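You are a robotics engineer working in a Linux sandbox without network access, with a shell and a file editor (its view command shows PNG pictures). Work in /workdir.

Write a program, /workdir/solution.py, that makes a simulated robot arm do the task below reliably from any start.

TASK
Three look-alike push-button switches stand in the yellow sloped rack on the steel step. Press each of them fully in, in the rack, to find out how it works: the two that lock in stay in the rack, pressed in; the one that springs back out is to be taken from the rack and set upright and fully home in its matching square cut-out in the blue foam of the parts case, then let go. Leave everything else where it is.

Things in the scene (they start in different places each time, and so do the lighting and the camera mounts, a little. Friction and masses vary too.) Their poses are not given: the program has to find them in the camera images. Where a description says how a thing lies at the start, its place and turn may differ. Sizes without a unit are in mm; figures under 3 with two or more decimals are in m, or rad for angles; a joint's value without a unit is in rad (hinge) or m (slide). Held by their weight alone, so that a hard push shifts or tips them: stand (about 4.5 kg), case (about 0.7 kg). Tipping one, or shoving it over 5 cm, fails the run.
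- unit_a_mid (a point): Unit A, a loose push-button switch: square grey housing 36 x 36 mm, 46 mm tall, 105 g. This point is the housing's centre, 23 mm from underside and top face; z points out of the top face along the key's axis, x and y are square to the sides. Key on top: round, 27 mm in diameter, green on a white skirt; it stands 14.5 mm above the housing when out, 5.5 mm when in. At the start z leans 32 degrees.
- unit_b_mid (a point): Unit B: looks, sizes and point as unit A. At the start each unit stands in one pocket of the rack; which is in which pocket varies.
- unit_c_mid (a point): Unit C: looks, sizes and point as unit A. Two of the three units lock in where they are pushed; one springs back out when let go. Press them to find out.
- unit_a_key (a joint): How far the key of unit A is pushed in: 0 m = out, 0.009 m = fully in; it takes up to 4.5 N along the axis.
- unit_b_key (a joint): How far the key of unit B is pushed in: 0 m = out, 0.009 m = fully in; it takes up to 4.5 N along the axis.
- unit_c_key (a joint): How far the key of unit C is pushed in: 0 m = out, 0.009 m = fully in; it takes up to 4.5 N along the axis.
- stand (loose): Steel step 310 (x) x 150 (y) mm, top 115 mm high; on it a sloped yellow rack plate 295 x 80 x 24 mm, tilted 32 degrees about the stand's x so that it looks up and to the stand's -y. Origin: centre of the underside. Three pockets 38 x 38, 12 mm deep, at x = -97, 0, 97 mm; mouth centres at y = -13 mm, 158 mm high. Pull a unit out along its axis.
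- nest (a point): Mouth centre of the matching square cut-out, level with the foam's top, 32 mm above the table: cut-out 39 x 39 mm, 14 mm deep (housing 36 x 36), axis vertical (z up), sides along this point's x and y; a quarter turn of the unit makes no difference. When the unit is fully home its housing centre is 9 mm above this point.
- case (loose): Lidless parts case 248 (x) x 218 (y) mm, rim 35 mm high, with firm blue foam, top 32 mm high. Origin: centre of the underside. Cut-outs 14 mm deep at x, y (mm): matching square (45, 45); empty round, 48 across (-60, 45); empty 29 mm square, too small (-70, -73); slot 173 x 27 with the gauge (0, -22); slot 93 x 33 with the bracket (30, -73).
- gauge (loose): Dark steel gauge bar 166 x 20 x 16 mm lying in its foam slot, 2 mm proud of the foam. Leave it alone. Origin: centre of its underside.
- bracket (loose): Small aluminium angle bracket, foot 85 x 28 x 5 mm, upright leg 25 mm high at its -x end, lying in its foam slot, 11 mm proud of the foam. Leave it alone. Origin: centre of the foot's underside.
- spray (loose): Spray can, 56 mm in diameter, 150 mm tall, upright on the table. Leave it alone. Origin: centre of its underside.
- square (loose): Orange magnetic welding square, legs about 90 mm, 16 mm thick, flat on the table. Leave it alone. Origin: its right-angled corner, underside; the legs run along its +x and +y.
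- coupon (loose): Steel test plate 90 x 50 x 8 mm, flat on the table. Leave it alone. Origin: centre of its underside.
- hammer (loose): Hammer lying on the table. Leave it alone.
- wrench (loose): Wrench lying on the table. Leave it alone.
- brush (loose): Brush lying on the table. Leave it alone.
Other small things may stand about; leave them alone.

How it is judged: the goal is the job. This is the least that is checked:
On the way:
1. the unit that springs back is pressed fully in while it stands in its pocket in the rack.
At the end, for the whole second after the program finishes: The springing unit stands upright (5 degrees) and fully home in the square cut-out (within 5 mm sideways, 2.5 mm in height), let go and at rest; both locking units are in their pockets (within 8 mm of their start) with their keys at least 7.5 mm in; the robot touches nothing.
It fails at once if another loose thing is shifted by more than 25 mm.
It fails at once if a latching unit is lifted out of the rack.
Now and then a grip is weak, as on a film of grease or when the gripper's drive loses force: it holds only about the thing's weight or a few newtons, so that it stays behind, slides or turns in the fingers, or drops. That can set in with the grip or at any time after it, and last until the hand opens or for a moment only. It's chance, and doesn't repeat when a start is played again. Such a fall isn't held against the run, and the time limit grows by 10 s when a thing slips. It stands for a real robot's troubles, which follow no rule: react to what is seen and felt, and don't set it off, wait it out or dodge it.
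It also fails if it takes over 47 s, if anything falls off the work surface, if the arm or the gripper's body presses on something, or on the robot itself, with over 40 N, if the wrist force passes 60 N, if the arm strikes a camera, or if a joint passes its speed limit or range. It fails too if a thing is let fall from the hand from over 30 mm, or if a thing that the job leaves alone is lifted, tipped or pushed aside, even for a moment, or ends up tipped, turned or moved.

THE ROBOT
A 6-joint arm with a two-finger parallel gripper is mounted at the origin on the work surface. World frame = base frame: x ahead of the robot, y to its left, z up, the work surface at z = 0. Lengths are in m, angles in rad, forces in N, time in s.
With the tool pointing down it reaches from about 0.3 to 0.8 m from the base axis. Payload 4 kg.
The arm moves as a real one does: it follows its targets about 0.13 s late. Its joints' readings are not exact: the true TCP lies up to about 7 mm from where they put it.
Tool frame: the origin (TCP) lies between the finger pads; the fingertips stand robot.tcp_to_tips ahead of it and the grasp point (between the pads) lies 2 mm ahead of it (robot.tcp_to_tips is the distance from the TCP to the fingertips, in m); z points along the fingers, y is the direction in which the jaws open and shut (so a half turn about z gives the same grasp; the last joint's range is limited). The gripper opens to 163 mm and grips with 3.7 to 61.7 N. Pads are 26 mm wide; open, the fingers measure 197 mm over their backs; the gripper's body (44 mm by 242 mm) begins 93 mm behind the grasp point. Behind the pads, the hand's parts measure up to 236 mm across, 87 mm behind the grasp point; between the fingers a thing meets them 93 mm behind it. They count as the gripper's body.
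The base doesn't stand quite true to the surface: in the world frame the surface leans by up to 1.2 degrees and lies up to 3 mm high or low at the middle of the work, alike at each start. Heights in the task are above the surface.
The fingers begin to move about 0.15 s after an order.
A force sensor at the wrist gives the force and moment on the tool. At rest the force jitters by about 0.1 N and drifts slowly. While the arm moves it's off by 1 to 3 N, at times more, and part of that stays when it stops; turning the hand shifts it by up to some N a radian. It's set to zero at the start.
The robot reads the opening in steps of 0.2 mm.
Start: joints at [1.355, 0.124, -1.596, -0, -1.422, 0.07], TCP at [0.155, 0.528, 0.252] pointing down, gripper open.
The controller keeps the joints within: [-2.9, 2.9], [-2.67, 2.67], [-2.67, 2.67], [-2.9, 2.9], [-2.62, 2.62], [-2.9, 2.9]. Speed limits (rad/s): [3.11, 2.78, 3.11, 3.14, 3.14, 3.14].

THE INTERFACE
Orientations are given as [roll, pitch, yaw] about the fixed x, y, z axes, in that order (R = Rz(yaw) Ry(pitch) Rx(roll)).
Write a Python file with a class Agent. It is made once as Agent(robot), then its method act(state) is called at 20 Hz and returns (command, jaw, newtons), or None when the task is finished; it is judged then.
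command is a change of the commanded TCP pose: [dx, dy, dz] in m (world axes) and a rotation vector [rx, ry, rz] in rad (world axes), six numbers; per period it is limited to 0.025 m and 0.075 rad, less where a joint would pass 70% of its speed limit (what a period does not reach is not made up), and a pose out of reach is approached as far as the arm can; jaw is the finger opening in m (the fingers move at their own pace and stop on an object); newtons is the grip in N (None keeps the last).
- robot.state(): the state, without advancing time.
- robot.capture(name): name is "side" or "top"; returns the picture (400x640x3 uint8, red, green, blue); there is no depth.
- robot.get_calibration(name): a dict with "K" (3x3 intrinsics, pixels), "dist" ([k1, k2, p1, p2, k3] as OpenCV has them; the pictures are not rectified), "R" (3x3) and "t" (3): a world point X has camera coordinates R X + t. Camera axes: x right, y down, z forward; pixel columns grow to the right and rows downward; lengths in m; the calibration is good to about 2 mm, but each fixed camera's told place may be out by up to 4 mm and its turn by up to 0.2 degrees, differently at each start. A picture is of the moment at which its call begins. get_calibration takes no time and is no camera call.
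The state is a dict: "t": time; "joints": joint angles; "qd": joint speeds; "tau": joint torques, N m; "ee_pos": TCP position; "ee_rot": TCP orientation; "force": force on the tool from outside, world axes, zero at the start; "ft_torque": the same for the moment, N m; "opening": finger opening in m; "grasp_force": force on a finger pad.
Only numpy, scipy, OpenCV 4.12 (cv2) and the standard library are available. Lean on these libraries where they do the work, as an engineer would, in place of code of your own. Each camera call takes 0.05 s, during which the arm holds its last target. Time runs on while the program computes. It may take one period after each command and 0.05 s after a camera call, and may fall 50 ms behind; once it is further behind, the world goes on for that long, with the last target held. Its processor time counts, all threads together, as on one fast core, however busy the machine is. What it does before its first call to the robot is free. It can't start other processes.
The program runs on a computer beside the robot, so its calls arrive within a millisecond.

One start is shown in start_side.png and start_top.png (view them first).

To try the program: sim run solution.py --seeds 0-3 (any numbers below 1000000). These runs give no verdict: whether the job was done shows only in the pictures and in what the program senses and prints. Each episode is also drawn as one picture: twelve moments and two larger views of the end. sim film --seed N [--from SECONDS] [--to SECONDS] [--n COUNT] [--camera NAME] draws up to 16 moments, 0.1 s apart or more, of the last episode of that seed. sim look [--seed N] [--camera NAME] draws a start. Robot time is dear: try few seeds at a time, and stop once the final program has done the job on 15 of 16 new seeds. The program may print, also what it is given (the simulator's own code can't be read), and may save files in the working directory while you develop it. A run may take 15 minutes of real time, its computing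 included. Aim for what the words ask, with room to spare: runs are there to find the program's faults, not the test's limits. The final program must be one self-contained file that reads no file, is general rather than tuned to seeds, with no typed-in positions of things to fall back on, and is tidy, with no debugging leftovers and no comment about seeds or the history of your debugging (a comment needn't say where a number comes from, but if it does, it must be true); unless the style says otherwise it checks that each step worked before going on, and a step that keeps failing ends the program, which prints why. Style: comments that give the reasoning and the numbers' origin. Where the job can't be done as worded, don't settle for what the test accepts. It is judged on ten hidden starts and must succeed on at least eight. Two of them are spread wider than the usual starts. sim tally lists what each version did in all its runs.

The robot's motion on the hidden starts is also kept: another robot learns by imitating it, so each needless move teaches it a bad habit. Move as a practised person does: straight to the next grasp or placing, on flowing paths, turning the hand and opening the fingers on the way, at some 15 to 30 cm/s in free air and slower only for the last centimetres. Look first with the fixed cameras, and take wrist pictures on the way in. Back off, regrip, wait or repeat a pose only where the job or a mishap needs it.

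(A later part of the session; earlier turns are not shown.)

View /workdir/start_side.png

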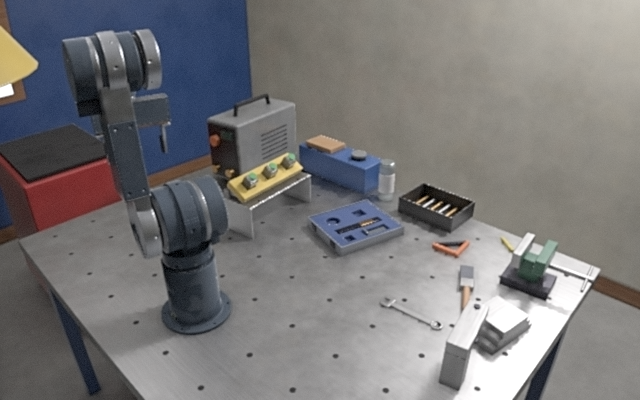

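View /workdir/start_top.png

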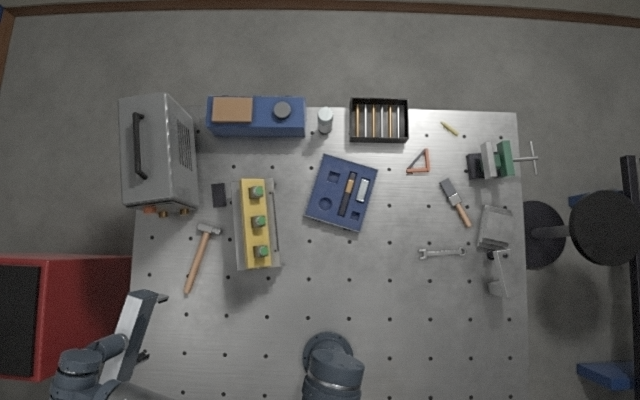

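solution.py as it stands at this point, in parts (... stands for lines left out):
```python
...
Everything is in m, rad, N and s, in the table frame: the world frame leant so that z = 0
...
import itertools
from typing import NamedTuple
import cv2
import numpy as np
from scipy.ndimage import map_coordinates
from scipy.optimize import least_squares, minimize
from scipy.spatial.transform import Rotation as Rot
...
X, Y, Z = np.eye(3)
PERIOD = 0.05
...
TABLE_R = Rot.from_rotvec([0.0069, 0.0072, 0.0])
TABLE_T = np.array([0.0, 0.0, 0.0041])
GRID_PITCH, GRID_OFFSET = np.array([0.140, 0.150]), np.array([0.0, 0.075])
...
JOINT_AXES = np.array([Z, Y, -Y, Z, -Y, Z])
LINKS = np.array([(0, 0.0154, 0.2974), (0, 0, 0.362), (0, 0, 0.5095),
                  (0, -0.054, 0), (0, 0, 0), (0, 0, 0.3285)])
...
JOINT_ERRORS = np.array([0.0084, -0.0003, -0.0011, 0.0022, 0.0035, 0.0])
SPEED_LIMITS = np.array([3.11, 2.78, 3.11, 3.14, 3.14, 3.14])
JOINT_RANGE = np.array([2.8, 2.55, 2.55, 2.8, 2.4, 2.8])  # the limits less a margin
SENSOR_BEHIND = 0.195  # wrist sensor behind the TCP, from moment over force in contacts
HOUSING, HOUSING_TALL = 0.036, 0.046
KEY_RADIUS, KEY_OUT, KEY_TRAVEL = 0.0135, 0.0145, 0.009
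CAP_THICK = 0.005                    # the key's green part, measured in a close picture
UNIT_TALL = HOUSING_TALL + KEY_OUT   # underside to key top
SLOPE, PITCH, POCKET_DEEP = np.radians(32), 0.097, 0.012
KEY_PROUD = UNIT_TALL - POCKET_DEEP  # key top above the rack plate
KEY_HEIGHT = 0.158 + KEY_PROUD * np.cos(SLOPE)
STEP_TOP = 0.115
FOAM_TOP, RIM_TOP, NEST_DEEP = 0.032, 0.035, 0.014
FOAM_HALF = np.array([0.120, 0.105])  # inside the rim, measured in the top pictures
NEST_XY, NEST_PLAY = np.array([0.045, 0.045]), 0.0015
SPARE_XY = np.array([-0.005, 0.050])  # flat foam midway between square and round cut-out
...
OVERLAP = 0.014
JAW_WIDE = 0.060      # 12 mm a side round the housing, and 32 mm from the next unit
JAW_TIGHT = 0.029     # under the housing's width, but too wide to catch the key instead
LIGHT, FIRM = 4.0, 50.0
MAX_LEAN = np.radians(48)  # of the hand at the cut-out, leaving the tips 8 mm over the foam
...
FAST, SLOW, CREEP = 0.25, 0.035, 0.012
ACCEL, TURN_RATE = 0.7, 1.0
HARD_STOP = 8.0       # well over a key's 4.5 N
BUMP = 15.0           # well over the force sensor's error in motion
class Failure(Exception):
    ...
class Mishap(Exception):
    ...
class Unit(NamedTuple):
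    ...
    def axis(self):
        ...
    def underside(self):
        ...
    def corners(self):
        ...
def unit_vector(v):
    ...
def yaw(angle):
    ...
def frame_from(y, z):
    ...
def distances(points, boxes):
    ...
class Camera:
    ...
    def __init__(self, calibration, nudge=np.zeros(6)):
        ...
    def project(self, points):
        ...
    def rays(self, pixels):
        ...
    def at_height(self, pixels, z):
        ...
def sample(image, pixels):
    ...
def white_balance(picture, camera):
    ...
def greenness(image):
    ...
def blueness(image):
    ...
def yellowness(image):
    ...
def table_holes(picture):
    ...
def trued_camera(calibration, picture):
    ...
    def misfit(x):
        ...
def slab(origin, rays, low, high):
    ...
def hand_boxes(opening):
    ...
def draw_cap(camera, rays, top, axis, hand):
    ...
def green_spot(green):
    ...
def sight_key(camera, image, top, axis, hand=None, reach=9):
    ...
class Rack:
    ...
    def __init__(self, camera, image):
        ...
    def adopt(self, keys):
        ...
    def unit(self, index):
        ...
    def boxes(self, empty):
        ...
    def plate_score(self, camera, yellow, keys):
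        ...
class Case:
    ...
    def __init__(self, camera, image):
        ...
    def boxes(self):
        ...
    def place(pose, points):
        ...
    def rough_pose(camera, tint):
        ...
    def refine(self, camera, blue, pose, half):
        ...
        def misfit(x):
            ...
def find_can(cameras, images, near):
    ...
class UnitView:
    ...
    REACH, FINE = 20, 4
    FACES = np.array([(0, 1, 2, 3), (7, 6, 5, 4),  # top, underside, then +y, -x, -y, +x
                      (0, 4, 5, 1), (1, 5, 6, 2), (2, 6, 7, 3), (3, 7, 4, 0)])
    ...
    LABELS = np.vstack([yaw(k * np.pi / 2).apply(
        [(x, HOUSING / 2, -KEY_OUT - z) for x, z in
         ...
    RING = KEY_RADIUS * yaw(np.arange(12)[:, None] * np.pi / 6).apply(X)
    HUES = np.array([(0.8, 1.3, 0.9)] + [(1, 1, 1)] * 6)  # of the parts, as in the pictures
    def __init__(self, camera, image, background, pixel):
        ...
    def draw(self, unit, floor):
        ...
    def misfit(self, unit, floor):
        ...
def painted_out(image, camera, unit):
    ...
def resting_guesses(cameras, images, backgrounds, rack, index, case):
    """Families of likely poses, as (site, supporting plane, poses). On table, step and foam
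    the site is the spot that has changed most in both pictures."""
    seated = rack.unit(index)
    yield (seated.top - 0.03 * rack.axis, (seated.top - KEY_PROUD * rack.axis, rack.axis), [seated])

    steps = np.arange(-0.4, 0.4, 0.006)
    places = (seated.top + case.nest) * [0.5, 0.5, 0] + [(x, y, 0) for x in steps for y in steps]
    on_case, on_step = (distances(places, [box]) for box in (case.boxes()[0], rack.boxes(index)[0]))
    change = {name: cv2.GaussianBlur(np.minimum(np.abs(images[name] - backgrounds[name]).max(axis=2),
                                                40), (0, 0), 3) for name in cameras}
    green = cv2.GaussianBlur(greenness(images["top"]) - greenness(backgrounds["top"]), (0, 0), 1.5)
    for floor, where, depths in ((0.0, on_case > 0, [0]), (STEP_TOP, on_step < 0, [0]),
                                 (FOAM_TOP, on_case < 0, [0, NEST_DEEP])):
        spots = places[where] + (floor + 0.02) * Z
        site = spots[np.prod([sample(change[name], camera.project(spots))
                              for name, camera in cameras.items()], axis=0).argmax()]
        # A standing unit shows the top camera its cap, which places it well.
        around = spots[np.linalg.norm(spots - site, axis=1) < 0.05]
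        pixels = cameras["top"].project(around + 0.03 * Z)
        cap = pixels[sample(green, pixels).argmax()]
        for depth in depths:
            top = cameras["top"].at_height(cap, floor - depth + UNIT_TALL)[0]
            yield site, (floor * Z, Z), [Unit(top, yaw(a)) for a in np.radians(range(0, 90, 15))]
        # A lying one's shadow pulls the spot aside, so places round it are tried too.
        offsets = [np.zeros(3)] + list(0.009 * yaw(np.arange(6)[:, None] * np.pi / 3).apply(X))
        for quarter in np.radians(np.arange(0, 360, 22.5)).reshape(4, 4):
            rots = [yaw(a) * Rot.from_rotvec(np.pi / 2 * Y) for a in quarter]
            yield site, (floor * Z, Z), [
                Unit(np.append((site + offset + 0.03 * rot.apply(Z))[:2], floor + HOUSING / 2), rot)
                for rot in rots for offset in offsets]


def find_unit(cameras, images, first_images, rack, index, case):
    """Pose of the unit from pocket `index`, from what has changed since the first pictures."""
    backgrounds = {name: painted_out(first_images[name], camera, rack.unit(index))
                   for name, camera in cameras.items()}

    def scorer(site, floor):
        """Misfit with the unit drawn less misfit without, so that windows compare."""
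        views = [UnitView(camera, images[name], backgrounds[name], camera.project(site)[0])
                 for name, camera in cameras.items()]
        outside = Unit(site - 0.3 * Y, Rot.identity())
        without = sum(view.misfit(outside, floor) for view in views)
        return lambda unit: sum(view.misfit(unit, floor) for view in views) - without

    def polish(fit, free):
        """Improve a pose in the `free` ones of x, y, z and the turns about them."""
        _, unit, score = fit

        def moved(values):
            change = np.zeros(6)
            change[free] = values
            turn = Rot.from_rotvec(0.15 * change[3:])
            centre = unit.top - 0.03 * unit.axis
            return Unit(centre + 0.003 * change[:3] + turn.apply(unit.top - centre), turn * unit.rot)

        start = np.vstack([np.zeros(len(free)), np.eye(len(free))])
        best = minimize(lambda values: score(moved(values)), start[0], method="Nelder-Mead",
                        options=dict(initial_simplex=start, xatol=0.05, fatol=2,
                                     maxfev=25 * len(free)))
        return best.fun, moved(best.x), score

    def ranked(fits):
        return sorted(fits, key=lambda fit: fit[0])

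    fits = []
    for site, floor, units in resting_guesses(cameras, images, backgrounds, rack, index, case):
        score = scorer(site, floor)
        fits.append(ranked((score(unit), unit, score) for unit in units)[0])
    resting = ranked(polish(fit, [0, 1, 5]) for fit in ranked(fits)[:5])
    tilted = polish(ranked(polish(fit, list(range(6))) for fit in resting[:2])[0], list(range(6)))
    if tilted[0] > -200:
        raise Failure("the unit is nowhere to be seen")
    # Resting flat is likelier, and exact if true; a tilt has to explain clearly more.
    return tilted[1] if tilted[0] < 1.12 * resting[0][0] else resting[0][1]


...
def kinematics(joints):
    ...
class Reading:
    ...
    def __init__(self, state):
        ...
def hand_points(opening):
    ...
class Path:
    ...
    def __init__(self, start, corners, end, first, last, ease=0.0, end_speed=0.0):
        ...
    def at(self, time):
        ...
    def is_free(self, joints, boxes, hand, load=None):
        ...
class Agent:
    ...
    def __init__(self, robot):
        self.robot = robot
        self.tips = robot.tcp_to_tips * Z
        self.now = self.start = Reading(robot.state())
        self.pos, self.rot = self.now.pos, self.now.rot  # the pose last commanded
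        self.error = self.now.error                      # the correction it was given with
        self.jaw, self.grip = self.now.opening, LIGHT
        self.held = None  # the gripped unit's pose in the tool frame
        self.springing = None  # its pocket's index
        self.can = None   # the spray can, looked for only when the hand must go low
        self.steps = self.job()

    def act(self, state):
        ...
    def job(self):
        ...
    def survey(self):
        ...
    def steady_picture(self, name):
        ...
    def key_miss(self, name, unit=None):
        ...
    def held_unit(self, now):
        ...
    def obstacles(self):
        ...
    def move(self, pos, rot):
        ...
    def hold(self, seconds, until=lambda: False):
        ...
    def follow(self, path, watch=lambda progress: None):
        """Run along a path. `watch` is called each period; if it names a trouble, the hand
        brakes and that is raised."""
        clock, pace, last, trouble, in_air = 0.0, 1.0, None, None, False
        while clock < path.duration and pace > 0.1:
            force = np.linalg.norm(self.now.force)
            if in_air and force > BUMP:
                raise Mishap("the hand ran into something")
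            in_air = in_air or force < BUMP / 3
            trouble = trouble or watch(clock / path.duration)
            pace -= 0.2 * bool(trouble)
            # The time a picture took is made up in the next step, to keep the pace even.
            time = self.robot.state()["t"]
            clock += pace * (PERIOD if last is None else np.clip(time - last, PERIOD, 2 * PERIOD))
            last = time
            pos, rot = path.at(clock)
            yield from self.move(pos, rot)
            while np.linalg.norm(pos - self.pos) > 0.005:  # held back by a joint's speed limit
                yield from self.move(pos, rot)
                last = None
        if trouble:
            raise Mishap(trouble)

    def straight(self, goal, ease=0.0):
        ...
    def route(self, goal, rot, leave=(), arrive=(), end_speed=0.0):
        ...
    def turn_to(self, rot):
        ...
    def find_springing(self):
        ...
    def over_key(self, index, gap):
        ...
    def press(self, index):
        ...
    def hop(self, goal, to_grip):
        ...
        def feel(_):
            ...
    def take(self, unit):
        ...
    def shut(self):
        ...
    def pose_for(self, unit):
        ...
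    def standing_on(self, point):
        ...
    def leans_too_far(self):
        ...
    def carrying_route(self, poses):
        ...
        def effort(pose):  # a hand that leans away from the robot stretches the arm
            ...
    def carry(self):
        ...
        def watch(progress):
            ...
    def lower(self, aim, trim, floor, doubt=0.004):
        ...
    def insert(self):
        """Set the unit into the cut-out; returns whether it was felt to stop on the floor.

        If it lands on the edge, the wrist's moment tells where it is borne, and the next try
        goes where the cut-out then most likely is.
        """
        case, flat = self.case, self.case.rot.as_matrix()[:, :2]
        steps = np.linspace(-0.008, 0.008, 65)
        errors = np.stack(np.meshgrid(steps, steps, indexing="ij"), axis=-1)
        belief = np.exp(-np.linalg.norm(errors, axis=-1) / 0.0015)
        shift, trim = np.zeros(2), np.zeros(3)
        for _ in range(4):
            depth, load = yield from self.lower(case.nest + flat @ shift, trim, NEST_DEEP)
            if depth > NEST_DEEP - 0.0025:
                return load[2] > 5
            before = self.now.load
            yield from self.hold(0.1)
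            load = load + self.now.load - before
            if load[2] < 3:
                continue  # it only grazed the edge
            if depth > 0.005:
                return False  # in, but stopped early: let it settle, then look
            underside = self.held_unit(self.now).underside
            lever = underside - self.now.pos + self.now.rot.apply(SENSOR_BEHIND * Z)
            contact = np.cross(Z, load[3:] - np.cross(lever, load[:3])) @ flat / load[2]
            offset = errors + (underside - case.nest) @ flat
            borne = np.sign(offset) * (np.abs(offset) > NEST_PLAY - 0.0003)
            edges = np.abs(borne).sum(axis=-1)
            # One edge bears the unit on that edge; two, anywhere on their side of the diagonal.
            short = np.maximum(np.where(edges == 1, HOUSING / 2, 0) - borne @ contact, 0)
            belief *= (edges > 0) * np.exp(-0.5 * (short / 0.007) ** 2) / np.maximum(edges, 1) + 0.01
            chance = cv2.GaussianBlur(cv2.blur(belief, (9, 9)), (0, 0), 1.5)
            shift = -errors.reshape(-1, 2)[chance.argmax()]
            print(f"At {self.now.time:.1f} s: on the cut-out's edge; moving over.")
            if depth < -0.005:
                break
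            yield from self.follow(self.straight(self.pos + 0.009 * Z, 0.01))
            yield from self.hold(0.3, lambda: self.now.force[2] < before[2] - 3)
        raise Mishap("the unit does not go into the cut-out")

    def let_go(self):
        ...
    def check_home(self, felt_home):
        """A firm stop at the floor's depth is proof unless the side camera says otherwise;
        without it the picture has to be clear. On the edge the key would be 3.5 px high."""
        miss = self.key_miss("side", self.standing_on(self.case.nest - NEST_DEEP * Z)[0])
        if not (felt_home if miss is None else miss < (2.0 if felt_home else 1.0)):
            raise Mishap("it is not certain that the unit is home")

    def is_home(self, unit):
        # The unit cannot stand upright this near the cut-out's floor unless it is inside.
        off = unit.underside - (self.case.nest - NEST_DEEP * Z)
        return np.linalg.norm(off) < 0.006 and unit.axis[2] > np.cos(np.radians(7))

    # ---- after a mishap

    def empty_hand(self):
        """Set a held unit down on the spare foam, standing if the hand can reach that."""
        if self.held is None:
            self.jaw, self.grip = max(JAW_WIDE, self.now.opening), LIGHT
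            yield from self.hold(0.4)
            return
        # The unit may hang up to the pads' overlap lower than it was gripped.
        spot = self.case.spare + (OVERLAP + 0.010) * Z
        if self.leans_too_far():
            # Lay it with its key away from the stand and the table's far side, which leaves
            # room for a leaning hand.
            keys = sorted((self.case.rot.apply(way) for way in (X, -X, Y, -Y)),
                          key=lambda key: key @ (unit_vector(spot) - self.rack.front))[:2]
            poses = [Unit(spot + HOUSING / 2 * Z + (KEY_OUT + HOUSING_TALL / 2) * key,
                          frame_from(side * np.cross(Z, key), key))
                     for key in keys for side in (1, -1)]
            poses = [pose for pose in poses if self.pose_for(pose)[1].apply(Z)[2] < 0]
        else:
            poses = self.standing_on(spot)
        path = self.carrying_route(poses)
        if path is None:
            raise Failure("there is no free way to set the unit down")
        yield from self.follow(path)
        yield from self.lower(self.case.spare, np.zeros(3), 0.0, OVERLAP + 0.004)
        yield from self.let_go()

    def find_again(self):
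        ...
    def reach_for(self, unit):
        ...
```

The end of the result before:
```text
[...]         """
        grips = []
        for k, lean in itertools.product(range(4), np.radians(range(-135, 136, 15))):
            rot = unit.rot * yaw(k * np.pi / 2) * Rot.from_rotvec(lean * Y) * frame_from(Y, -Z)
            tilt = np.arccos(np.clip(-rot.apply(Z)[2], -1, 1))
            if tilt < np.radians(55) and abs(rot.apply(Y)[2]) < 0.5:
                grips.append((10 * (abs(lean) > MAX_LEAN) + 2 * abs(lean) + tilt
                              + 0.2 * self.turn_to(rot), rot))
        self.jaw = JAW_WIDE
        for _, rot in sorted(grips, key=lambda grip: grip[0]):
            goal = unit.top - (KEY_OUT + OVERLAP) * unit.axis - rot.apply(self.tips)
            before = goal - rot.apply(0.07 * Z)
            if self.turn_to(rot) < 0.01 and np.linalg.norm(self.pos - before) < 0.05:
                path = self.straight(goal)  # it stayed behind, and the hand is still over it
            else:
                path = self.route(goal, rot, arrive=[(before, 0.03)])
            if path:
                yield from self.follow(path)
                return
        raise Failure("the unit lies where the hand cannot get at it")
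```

```bash
cd /workdir; python3 - <<'E'
s=open('solution.py').read()
def rep(a,b):
    global s
    assert s.count(a)==1,a
    s=s.replace(a,b)
rep("            in_air = in_air or force < BUMP / 3\n","            # A path may begin in contact, which takes the lagging arm a moment to leave.\n            in_air = in_air or (clock > 0.2 and force < BUMP / 3)\n")
rep('''        self.held = None  # the gripped unit's pose in the tool frame
        self.springing = None  # its pocket's index
        self.can = None   # the spray can, looked for only when the hand must go low
''','''        self.springing = None  # index of the springing unit's pocket
        self.held = None       # the gripped unit's pose in the tool frame
        self.can = None        # the spray can; only after a mishap may the hand go that low
''')
rep('''    change = {name: cv2.GaussianBlur(np.minimum(np.abs(images[name] - backgrounds[name]).max(axis=2),
                                                40), (0, 0), 3) for name in cameras}
''','''    change = {name: np.abs(images[name] - backgrounds[name]).max(axis=2) for name in cameras}
    change = {name: cv2.GaussianBlur(np.minimum(change[name], 40), (0, 0), 3) for name in cameras}
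''')
rep("            return Unit(centre + 0.003 * change[:3] + turn.apply(unit.top - centre), turn * unit.rot)","            top = centre + 0.003 * change[:3] + turn.apply(unit.top - centre)\n            return Unit(top, turn * unit.rot)")
rep("            belief *= (edges > 0) * np.exp(-0.5 * (short / 0.007) ** 2) / np.maximum(edges, 1) + 0.01\n","            fits = (edges > 0) * np.exp(-0.5 * (short / 0.007) ** 2) / np.maximum(edges, 1)\n            belief *= fits + 0.01  # never quite rule a place out\n            # Summed over a window as wide as the play, that is each shift's chance to go in.\n")
rep('''        spot = self.case.spare + (OVERLAP + 0.010) * Z
''','''        spot = self.case.spare + (OVERLAP + 0.010) * Z
''')
rep("    def is_home(self, unit):\n        # The unit cannot stand upright this near the cut-out's floor unless it is inside.","    def is_home(self, unit):\n        \"\"\"The unit cannot stand upright this near the cut-out's floor unless it is inside;\n        the bounds allow for the error of a pose found in the pictures.\"\"\"")
rep("    if tilted[0] > -200:","    if tilted[0] > -500:  # a unit in view gains several thousand")
open('solution.py','w').write(s)
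E
sed -n '1,/^class Agent/p' solution.py | sed -n '25,470p'
```

```bash
cd /workdir; sim run solution.py --seeds 100-115 | grep -v drawn; sim tally | tail -2
```

```text
from scipy.ndimage import map_coordinates
from scipy.optimize import least_squares, minimize
from scipy.spatial.transform import Rotation as Rot

cv2.setNumThreads(1)  # all threads' time is charged, so more of them gain nothing

X, Y, Z = np.eye(3)
PERIOD = 0.05

# Calibration of the work cell, which is the same at each start. The table's holes,
# triangulated in twelve starts, lie on the plane z = 0.0041 - 0.0072 x + 0.0069 y and on
# this grid.
TABLE_R = Rot.from_rotvec([0.0069, 0.0072, 0.0])
TABLE_T = np.array([0.0, 0.0, 0.0041])
GRID_PITCH, GRID_OFFSET = np.array([0.140, 0.150]), np.array([0.0, 0.075])
# Joint axes and the links after them, fitted to the robot's own joint and TCP readings.
JOINT_AXES = np.array([Z, Y, -Y, Z, -Y, Z])
LINKS = np.array([(0, 0.0154, 0.2974), (0, 0, 0.362), (0, 0, 0.5095),
                  (0, -0.054, 0), (0, 0, 0), (0, 0, 0.3285)])
# True angle less reading, fitted to touches and to pictures of the held key in ten runs.
JOINT_ERRORS = np.array([0.0084, -0.0003, -0.0011, 0.0022, 0.0035, 0.0])
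SPEED_LIMITS = np.array([3.11, 2.78, 3.11, 3.14, 3.14, 3.14])
JOINT_RANGE = np.array([2.8, 2.55, 2.55, 2.8, 2.4, 2.8])  # the limits less a margin
SENSOR_BEHIND = 0.195  # wrist sensor behind the TCP, from moment over force in contacts

HOUSING, HOUSING_TALL = 0.036, 0.046
KEY_RADIUS, KEY_OUT, KEY_TRAVEL = 0.0135, 0.0145, 0.009
CAP_THICK = 0.005                    # the key's green part, measured in a close picture
UNIT_TALL = HOUSING_TALL + KEY_OUT   # underside to key top
SLOPE, PITCH, POCKET_DEEP = np.radians(32), 0.097, 0.012
KEY_PROUD = UNIT_TALL - POCKET_DEEP  # key top above the rack plate
KEY_HEIGHT = 0.158 + KEY_PROUD * np.cos(SLOPE)
STEP_TOP = 0.115
FOAM_TOP, RIM_TOP, NEST_DEEP = 0.032, 0.035, 0.014
FOAM_HALF = np.array([0.120, 0.105])  # inside the rim, measured in the top pictures
NEST_XY, NEST_PLAY = np.array([0.045, 0.045]), 0.0015
SPARE_XY = np.array([-0.005, 0.050])  # flat foam midway between square and round cut-out

# The tips reach this far down the housing. With the unit home the gripper's body is then
# 18 + 46 - 14 + 105 = 155 mm high and clears the 150 mm spray can wherever that stands.
OVERLAP = 0.014
JAW_WIDE = 0.060      # 12 mm a side round the housing, and 32 mm from the next unit
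JAW_TIGHT = 0.029     # under the housing's width, but too wide to catch the key instead
LIGHT, FIRM = 4.0, 50.0
MAX_LEAN = np.radians(48)  # of the hand at the cut-out, leaving the tips 8 mm over the foam

# Speeds: in free air, over the last centimetres, and to meet a hard stop. The arm is
# stiff: in trials it met a stop with some 20 N at CREEP and over 40 N at SLOW.
FAST, SLOW, CREEP = 0.25, 0.035, 0.012
ACCEL, TURN_RATE = 0.7, 1.0
HARD_STOP = 8.0       # well over a key's 4.5 N
BUMP = 15.0           # well over the force sensor's error in motion


class Failure(Exception):
    """The job cannot be finished; the message says why."""


class Mishap(Exception):
    """Something went wrong that finding and gripping the unit afresh may mend."""


class Unit(NamedTuple):
    """A unit's pose: the centre of its key's top, and its axes (z out of the key)."""
    top: np.ndarray
    rot: Rot

    @property
    def axis(self):
        return self.rot.apply(Z)

    @property
    def underside(self):
        return self.top - UNIT_TALL * self.axis

    def corners(self):
        """The housing's corners: the top face's four, then the underside's."""
        square = HOUSING / 2 * np.array([(1, 1), (-1, 1), (-1, -1), (1, -1)])
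        return self.top + self.rot.apply([(*xy, -depth) for depth in (KEY_OUT, UNIT_TALL)
                                          for xy in square])


def unit_vector(v):
    return v / np.linalg.norm(v)


def yaw(angle):
    return Rot.from_rotvec(angle * Z)


def frame_from(y, z):
    return Rot.from_matrix(np.column_stack([np.cross(y, z), y, z]))


def distances(points, boxes):
    """How far each point is outside the nearest box, along its axes; negative inside."""
    return np.min([(np.abs((points - centre) @ rot.as_matrix()) - half).max(axis=1)
                   for centre, rot, half in boxes], axis=0)


# ---------------------------------------------------------------- cameras

class Camera:
    """A fixed camera in the table frame; `nudge` (shift, turn) corrects its told pose."""

    def __init__(self, calibration, nudge=np.zeros(6)):
        self.K, self.dist, R, t = (np.array(calibration[k], float)
                                   for k in ("K", "dist", "R", "t"))
        self.pos = TABLE_R.inv().apply(-R.T @ t - TABLE_T) + nudge[:3]
        self.R = R @ (TABLE_R * Rot.from_rotvec(nudge[3:])).as_matrix()

    def project(self, points):
        local = (np.reshape(points, (-1, 3)) - self.pos) @ self.R.T
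        return cv2.projectPoints(local, np.zeros(3), np.zeros(3),
                                 self.K, self.dist)[0].reshape(-1, 2)

    def rays(self, pixels):
        flat = cv2.undistortPoints(np.array(pixels, float).reshape(-1, 1, 2),
                                   self.K, self.dist).reshape(-1, 2)
        return np.column_stack([flat, np.ones(len(flat))]) @ self.R

    def at_height(self, pixels, z):
        rays = self.rays(pixels)
        return self.pos + rays * ((z - self.pos[2]) / rays[:, 2])[:, None]


def sample(image, pixels):
    return map_coordinates(image, [pixels[..., 1], pixels[..., 0]], order=1, mode="nearest")


def white_balance(picture, camera):
    """Channel gains that make the steel table, most of the work area, grey."""
    area = [(x, y, 0) for x in np.linspace(0.2, 0.7, 25) for y in np.linspace(-0.35, 0.35, 25)]
    pixels = camera.project(area)
    colours = np.column_stack([sample(picture[..., c], pixels) for c in range(3)]) + 1.0
    return np.median(colours[:, 1:2] / colours, axis=0).astype(np.float32)


def greenness(image):
    """Linear in the colour near grey and green, so that edge pixels count by their share;
    yellow and blue, whose red and blue differ by more than noise, are held down."""
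    red, green, blue = np.moveaxis(image, -1, 0)
    return green - (red + blue) / 2 - np.maximum(np.abs(red - blue) / 2 - 8, 0)


def blueness(image):
    return image[..., 2] - (image[..., 0] + image[..., 1]) / 2


def yellowness(image):
    return np.minimum(image[..., 0], image[..., 1]) - image[..., 2]


def table_holes(picture):
    """Sub-pixel centres of small dark spots on a plain ground."""
    grey = picture.mean(axis=2)
    dark = 1 - grey / (cv2.medianBlur(grey.astype(np.uint8), 11) + 1.0)
    _, _, stats, centres = cv2.connectedComponentsWithStats((dark > 0.2).astype(np.uint8))
    holes = []
    for (_, _, wide, high, area), centre in zip(stats, centres):
        u, v = np.round(centre).astype(int)
        if not (3 <= area <= 45 and wide < 10 and high < 8
                and 6 < u < grey.shape[1] - 7 and 6 < v < grey.shape[0] - 7):
            continue
        patch = dark[v - 5:v + 6, u - 6:u + 7]
        if np.abs(patch[[0, -1]]).max() < 0.15:
            m = cv2.moments(np.clip(patch[1:-1, 1:-1] - 0.08, 0, 1).astype(float))
            holes.append((u - 5 + m["m10"] / m["m00"], v - 4 + m["m01"] / m["m00"]))
    return np.array(holes)


def trued_camera(calibration, picture):
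    """Correct a camera's told pose, with the table's grid of holes as calibration target."""
    told, holes = Camera(calibration), table_holes(picture)
    if len(holes) == 0:
        return told
    spots = told.at_height(holes, 0)
    nodes = spots.copy()
    nodes[:, :2] = np.round((spots[:, :2] - GRID_OFFSET) / GRID_PITCH) * GRID_PITCH + GRID_OFFSET
    near = (np.linalg.norm(spots - nodes, axis=1) < 0.02) & (np.abs(spots).max(axis=1) < 0.9)
    if near.sum() < 6:
        return told
    spread = np.array([0.0023] * 3 + [0.0015] * 3)  # for errors of up to 4 mm and 0.2 degrees

    def misfit(x):
        miss = Camera(calibration, x * spread).project(nodes[near]) - holes[near]
        return np.append(miss / 0.1, x)  # a hole's centre is good to 0.1 px

    rough = least_squares(misfit, np.zeros(6), loss="soft_l1", xtol=1e-3).x
    return Camera(calibration, spread * least_squares(misfit, rough, loss="cauchy", f_scale=2,
                                                      xtol=1e-3).x)


# ---------------------------------------------------------------- seeing a key

def slab(origin, rays, low, high):
    """Ray parameters of entry into and exit from a box; entry > exit for a miss."""
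    a, b = (low - origin) / rays, (high - origin) / rays
    return np.minimum(a, b).max(axis=1), np.maximum(a, b).min(axis=1)


def hand_boxes(opening):
    """Pads, fingers and body as boxes in the tool frame, measured in close pictures."""
    boxes = [((-0.022, -0.121, -0.170), (0.022, 0.121, -0.088))]
    for side in (1, -1):
        for inner, outer, back in ((0.0, 0.009, -0.042), (0.009, 0.017, -0.088)):
            low, high = sorted(side * (opening / 2 + np.array([inner, outer])))
            boxes.append(((-0.013, low, back), (0.013, high, 0.014)))
    return np.array(boxes)


def draw_cap(camera, rays, top, axis, hand):
    """How green each ray sees the cap of a key; `hand` (position, rotation, opening) hides."""
    origin = camera.pos - top
    along, rays_along = origin @ axis, rays @ axis
    across, rays_across = origin - along * axis, rays - np.outer(rays_along, axis)
    a, b = (rays_across ** 2).sum(axis=1), rays_across @ across
    root = b * b - a * (across @ across - KEY_RADIUS ** 2)
    half = np.sqrt(np.maximum(root, 0))
    face, back = -along / rays_along, (-CAP_THICK - along) / rays_along
    entry = np.maximum((-b - half) / a, np.minimum(face, back))
    hit = (root > 0) & (entry < np.minimum((-b + half) / a, np.maximum(face, back)))
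    green = hit * np.where(entry == face, 1.0, 0.7)  # the cap's wall is lit less than its face
    if hand is not None:
        position, rotation, opening = hand
        which = np.flatnonzero(hit)
        eye, local = (camera.pos - position) @ rotation, rays[which] @ rotation
        for low, high in hand_boxes(opening):
            near, far = slab(eye, local, low, high)
            green[which[(near < far) & (near < entry[which])]] = 0
    return green


def green_spot(green):
    """Centre and area, in pixels, and strength of the green spot in a small window."""
    peak = max(np.sort(green.ravel())[-5:].mean(), 1e-6)
    weight = np.clip((green / peak - 0.25) / 0.5, 0, 1).astype(float)
    _, labels = cv2.connectedComponents((weight > 0).astype(np.uint8))
    m = cv2.moments(weight * (labels == labels.flat[green.argmax()]))
    return np.array([m["m10"], m["m01"]]) / max(m["m00"], 1e-6), m["m00"], peak


def sight_key(camera, image, top, axis, hand=None, reach=9):
    """Compare a key expected at `top` with the picture.

    Returns (pixels from the expected to the seen spot, expected area, seen area). Drawing
    the expected spot allows for the cap's wall and for what the hand hides.
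    """
    size, fine = 2 * reach + 1, 3
    corner = np.round(camera.project(top)[0]).astype(int) - reach
    window = image[max(corner[1], 0):corner[1] + size, max(corner[0], 0):corner[0] + size]
    if window.shape[:2] != (size, size):
        return np.zeros(2), 0.0, 0.0
    steps = (np.arange(size * fine) + 0.5) / fine - 0.5
    rays = camera.rays(np.stack(np.meshgrid(steps, steps), axis=-1) + corner)
    drawn = draw_cap(camera, rays, top, axis, hand).reshape(size * fine, -1)
    drawn = cv2.resize(cv2.GaussianBlur(drawn, (0, 0), 0.6 * fine), (size, size),
                       interpolation=cv2.INTER_AREA)
    expected, expected_area, _ = green_spot(drawn)
    seen, seen_area, peak = green_spot(greenness(window))
    if peak < 10:  # pixel noise alone stays below this
        return np.zeros(2), expected_area, 0.0
    return seen - expected, expected_area, seen_area


# ---------------------------------------------------------------- rack and case

class Rack:
    """The three key tops (`keys`), the row's direction (`row`) and the units' `axis`."""

    def __init__(self, camera, image):
        tint = cv2.GaussianBlur(greenness(image) / (image[..., 1] + 20), (0, 0), 0.8)
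        candidates = []
        for level in (0.05, 0.08, 0.12, 0.18):  # glare can wash the green out
            _, _, stats, centres = cv2.connectedComponentsWithStats(
                (tint > level).astype(np.uint8))
            spots = camera.at_height(np.nan_to_num(centres), KEY_HEIGHT)
            # A cap covers some 50 pixels, and must be within the arm's reach.
            spots = spots[(stats[:, 4] > 15) & (stats[:, 4] < 150)
                          & (np.linalg.norm(spots[:, :2], axis=1) < 0.9)]
            for a, b, c in itertools.permutations(spots[:15], 3):
                misfit = (np.linalg.norm((a + c) / 2 - b)
                          + abs(np.linalg.norm(c - a) - 2 * PITCH))
                if misfit < 0.012:
                    candidates.append(np.array([a, b, c]))
        if not candidates:
            raise Failure("no row of three green keys is to be seen")
        # Each row comes in both directions; the right one has the plate under its keys.
        yellow = yellowness(image)
        self.adopt(max(candidates, key=lambda keys: self.plate_score(camera, yellow, keys)))
        for _ in range(2):
            self.adopt(np.array([
                camera.at_height(camera.project(key) + sight_key(camera, image, key, self.axis)[0],
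                                 KEY_HEIGHT)[0] for key in self.keys]))

    def adopt(self, keys):
        self.keys = keys
        self.row = unit_vector(keys[2] - keys[0])
        self.front = np.cross(self.row, Z)
        self.axis = np.cos(SLOPE) * Z + np.sin(SLOPE) * self.front

    def unit(self, index):
        return Unit(self.keys[index], frame_from(np.cross(self.axis, self.row), self.axis))

    def boxes(self, empty):
        """Step, plate and the units in all pockets but one as (centre, axes, half sizes)."""
        mouth, sloped = self.keys[1] - KEY_PROUD * self.axis, self.unit(1).rot
        step = (mouth - 0.013 * self.front) * [1, 1, 0]
        return [(step, frame_from(-self.front, Z), (0.155, 0.075, STEP_TOP)),
                (mouth - 0.012 * self.axis, sloped, (0.1475, 0.040, 0.012))] + [
            (key - 0.030 * self.axis, sloped, (0.018, 0.018, 0.022))
            for i, key in enumerate(self.keys) if i != empty]

    def plate_score(self, camera, yellow, keys):
        self.adopt(keys)
        uphill = np.cross(self.axis, self.row)
        points = [keys[1] - KEY_PROUD * self.axis + u * self.row + v * uphill
                  for u in (-0.135, -0.0485, 0.0485, 0.135) for v in np.linspace(-0.035, 0.035, 8)]
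        return sample(yellow, camera.project(points)).mean()


class Case:
    """The case's pose, the mouth of the matching cut-out (`nest`) and a `spare` flat spot."""

    def __init__(self, camera, image):
        blue = blueness(image)
        pose = self.rough_pose(camera, blue / (image[..., 2] + 10))
        # The gauge's and the bracket's slots, which are not blue, settle the half turn.
        slots = np.array([(x, -0.022, FOAM_TOP) for x in np.linspace(-0.07, 0.07, 9)]
                         + [(x, -0.073, FOAM_TOP) for x in np.linspace(0.0, 0.06, 5)])
        pose = min((pose, pose + np.pi * Z),
                   key=lambda p: sample(blue, camera.project(self.place(p, slots))).mean())
        half = FOAM_HALF
        for _ in range(3):
            pose, half = self.refine(camera, blue, pose, half)
        if np.abs(half - FOAM_HALF).max() > 0.004:
            raise Failure("the foam's outline does not fit the case")
        self.rot = yaw(pose[2])
        self.centre = self.place(pose, np.zeros(3))
        self.nest = self.place(pose, np.append(NEST_XY, FOAM_TOP))
        self.spare = self.place(pose, np.append(SPARE_XY, FOAM_TOP))

    def boxes(self):
        """The case and the bracket's leg as (centre, axes, half sizes)."""
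        leg = self.centre + self.rot.apply([-0.010, -0.073, 0])
        return [(self.centre, self.rot, (0.124, 0.109, RIM_TOP)),
                (leg, self.rot, (0.005, 0.016, 0.043))]

    @staticmethod
    def place(pose, points):
        return yaw(pose[2]).apply(points) + [pose[0], pose[1], 0]

    @staticmethod
    def rough_pose(camera, tint):
        """(x, y, yaw) of the blue patch that is nearest to the foam in size."""
        found = []
        for level in (0.08, 0.13, 0.2):
            mask = cv2.morphologyEx((tint > level).astype(np.uint8), cv2.MORPH_OPEN,
                                    np.ones((3, 3), np.uint8))
            for contour in cv2.findContours(mask, cv2.RETR_EXTERNAL, cv2.CHAIN_APPROX_SIMPLE)[0]:
                if cv2.contourArea(contour) > 1000:
                    outline = camera.at_height(contour, FOAM_TOP)[:, :2].astype(np.float32)
                    (x, y), size, angle = cv2.minAreaRect(outline)
                    misfit = np.abs(np.sort(size)[::-1] - 2 * FOAM_HALF).sum()
                    found.append((misfit, x, y, np.radians(angle + 90 * (size[0] < size[1]))))
        if not found or min(found)[0] > 0.04:
            raise Failure("the case's blue foam is not to be seen")
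        return np.array(min(found)[1:])

    def refine(self, camera, blue, pose, half):
        """Fit a rectangle to the foam's edges. Its size is free, so blur cancels out."""
        across = np.linspace(-2.5, 2.5, 21)  # pixels
        edges = []
        for k, sign in itertools.product((0, 1), (1, -1)):
            normal, tangent = sign * np.eye(3)[k], np.eye(3)[1 - k]
            local = normal * half[k] + np.outer(np.linspace(-0.85, 0.85, 30), tangent * half[1 - k])
            outward = yaw(pose[2]).apply(normal)
            points = self.place(pose, local)
            # On a side that faces the camera the rim hides the foam's own edge.
            z = RIM_TOP if (camera.pos - points[0]) @ outward > 0 else FOAM_TOP
            points[:, 2] = z
            pixels = camera.project(points)
            step = camera.project(points + 0.001 * outward) - pixels
            step /= np.linalg.norm(step, axis=1)[:, None]
            profile = sample(blue, pixels[:, None] + across[:, None] * step[:, None])
            inside, outside = profile[:, :3].mean(axis=1), profile[:, -3:].mean(axis=1)
            share = (profile - outside[:, None]) / np.maximum(inside - outside, 1)[:, None]
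            shift = np.trapezoid(np.clip(share, -0.2, 1.2), across, axis=1) + across[0]
            edges.append((k, sign, camera.at_height(pixels + shift[:, None] * step, z)))

        def misfit(x):
            return 1000 * np.concatenate([
                sign * (points - [x[0], x[1], 0]) @ yaw(x[2]).as_matrix()[:, k] - x[3 + k]
                for k, sign, points in edges])

        fit = least_squares(misfit, [*pose, *half], loss="soft_l1", f_scale=0.5).x
        return fit[:3], fit[3:]


def find_can(cameras, images, near):
    """The spray can as a box: the place about `near` with the most edges along the can's
    outline and nothing dark inside it."""
    steps = np.arange(-0.35, 0.35, 0.007)
    feet = near * [1, 1, 0] + np.array([(x, y, 0) for x in steps for y in steps])
    beside = unit_vector(np.cross(near - cameras["side"].pos, Z))
    outline = {"top": [(yaw(a).apply(X), 0.150) for a in np.arange(12) * np.pi / 6],
               "side": [(s * beside, z) for s in (1, -1) for z in np.linspace(0.015, 0.135, 6)]}
    score = np.zeros(len(feet))
    for name, camera in cameras.items():
        grey = np.log(images[name].mean(axis=2) + 10)
        table = np.median(sample(grey, camera.project(feet)))
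        for outward, z in outline[name]:
            inner, outer = (sample(grey, camera.project(feet + z * Z + radius * outward))
                            for radius in (0.022, 0.034))
            score += np.minimum(np.abs(inner - outer), 0.15) + 0.25 * np.minimum(inner - table, 0)
    return feet[score.argmax()], Rot.identity(), (0.030, 0.030, 0.150)


# ---------------------------------------------------------------- finding a fallen unit

class UnitView:
    """A window of one picture, against which poses of the unit are tried."""

    REACH, FINE = 20, 4
    FACES = np.array([(0, 1, 2, 3), (7, 6, 5, 4),  # top, underside, then +y, -x, -y, +x
                      (0, 4, 5, 1), (1, 5, 6, 2), (2, 6, 7, 3), (3, 7, 4, 0)])
    # The pictures show a white label of about this size on one side; any side may be that one.
    LABELS = np.vstack([yaw(k * np.pi / 2).apply(
        [(x, HOUSING / 2, -KEY_OUT - z) for x, z in
         ((0.013, 0.004), (0.013, 0.018), (-0.013, 0.018), (-0.013, 0.004))]) for k in range(4)])
    RING = KEY_RADIUS * yaw(np.arange(12)[:, None] * np.pi / 6).apply(X)
    HUES = np.array([(0.8, 1.3, 0.9)] + [(1, 1, 1)] * 6)  # of the parts, as in the pictures

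    def __init__(self, camera, image, background, pixel):
        self.camera, self.size = camera, 2 * self.REACH + 1
        self.corner = np.round(pixel) - self.REACH
        self.seen, self.ground = (
            cv2.getRectSubPix(i, (self.size,) * 2, tuple(self.corner + self.REACH)).reshape(-1, 3)
            for i in (image, background))
        self.hue = self.ground / (np.linalg.norm(self.ground, axis=1)[:, None] + 1e-3)

    def draw(self, unit, floor):
        """Each pixel's share of cap, skirt, the three visible faces and their labels."""
        axis, corners = unit.axis, unit.corners()
        # What is sunk into a pocket or cut-out is hidden.
        point, normal = floor
```

```text
seed 100: ran (15.48 s, 0.08 s of it while the program computed)
  peaks (forces smoothed over 0.04 s; joint_speed as a share of its limit): {'wrist_N': 25.89, 'joint_speed': 0.3}
  printed:
    Done: two keys are locked in and the springing unit is home.
seed 101: ran (16.54 s, 0.09 s of it while the program computed)
  peaks (forces smoothed over 0.04 s; joint_speed as a share of its limit): {'wrist_N': 24.05, 'joint_speed': 0.53}
  printed:
    At 12.7 s: on the cut-out's edge; moving over.
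    Done: two keys are locked in and the springing unit is home.
seed 102: ran (31.86 s, 1.46 s of it while the program computed)
  peaks (forces smoothed over 0.04 s; joint_speed as a share of its limit): {'wrist_N': 25.48, 'joint_speed': 0.45}
  printed:
    At 12.1 s: on the cut-out's edge; moving over.
    At 12.1 s: the unit does not go into the cut-out.
    Done: two keys are locked in and the springing unit is home.
seed 103: ran (17.56 s, 0.16 s of it while the program computed)
  peaks (forces smoothed over 0.04 s; joint_speed as a share of its limit): {'wrist_N': 23.09, 'joint_speed': 0.5}
  printed:
    At 9.1 s: the unit has left the fingers.
    Done: two keys are locked in and the springing unit is home.
seed 104: ran (17.35 s, 0.1 s of it while the program computed)
  peaks (forces smoothed over 0.04 s; joint_speed as a share of its limit): {'wrist_N': 27.28, 'joint_speed': 0.41}
  printed:
    At 12.6 s: on the cut-out's edge; moving over.
    At 13.5 s: on the cut-out's edge; moving over.
    Done: two keys are locked in and the springing unit is home.
seed 105: ran (15.19 s, 0.09 s of it while the program computed)
  peaks (forces smoothed over 0.04 s; joint_speed as a share of its limit): {'wrist_N': 20.27, 'joint_speed': 0.41}
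  printed:
    Done: two keys are locked in and the springing unit is home.
seed 106: ran (16.04 s, 0.09 s of it while the program computed)
  peaks (forces smoothed over 0.04 s; joint_speed as a share of its limit): {'wrist_N': 21.29, 'joint_speed': 0.38}
  printed:
    Done: two keys are locked in and the springing unit is home.
seed 107: ran (15.63 s, 0.08 s of it while the program computed)
  peaks (forces smoothed over 0.04 s; joint_speed as a share of its limit): {'wrist_N': 24.82, 'joint_speed': 0.39}
  printed:
    Done: two keys are locked in and the springing unit is home.
seed 108: ran (15.16 s, 0.11 s of it while the program computed)
  peaks (forces smoothed over 0.04 s; joint_speed as a share of its limit): {'wrist_N': 24.44, 'joint_speed': 0.39}
  printed:
    Done: two keys are locked in and the springing unit is home.
seed 109: ran (15.95 s, 0.1 s of it while the program computed)
  peaks (forces smoothed over 0.04 s; joint_speed as a share of its limit): {'wrist_N': 19.9, 'joint_speed': 0.37}
  printed:
    Done: two keys are locked in and the springing unit is home.
seed 110: ran (14.94 s, 0.09 s of it while the program computed)
  peaks (forces smoothed over 0.04 s; joint_speed as a share of its limit): {'wrist_N': 21.56, 'joint_speed': 0.42}
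  printed:
    Done: two keys are locked in and the springing unit is home.
seed 111: ran (14.84 s, 0.09 s of it while the program computed)
  peaks (forces smoothed over 0.04 s; joint_speed as a share of its limit): {'wrist_N': 25.33, 'joint_speed': 0.37}
  printed:
    Done: two keys are locked in and the springing unit is home.
seed 112: ran (15.85 s, 0.1 s of it while the program computed)
  peaks (forces smoothed over 0.04 s; joint_speed as a share of its limit): {'wrist_N': 22.36, 'joint_speed': 0.39}
  printed:
    Done: two keys are locked in and the springing unit is home.
seed 113: ran (15.18 s, 0.08 s of it while the program computed)
  peaks (forces smoothed over 0.04 s; joint_speed as a share of its limit): {'wrist_N': 25.56, 'joint_speed': 0.38}
  printed:
    Done: two keys are locked in and the springing unit is home.
seed 114: ran (15.45 s, 0.1 s of it while the program computed)
  peaks (forces smoothed over 0.04 s; joint_speed as a share of its limit): {'wrist_N': 19.55, 'joint_speed': 0.36}
  printed:
    Done: two keys are locked in and the springing unit is home.
seed 115: ran (14.99 s, 0.09 s of it while the program computed)
  peaks (forces smoothed over 0.04 s; joint_speed as a share of its limit): {'wrist_N': 18.71, 'joint_speed': 0.48}
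  printed:
    Done: two keys are locked in and the springing unit is home.
16 run
version 16, dev/logged.py: 12 runs, on seeds 20-31; peak wrist force 26 N, highest fall 0 mm, largest shift of a thing to be left alone 1 mm
version 17, solution.py as it stands: 16 runs, on seeds 100-115; peak wrist force 27 N, highest fall 0 mm, largest shift of a thing to be left alone 1 mm
```

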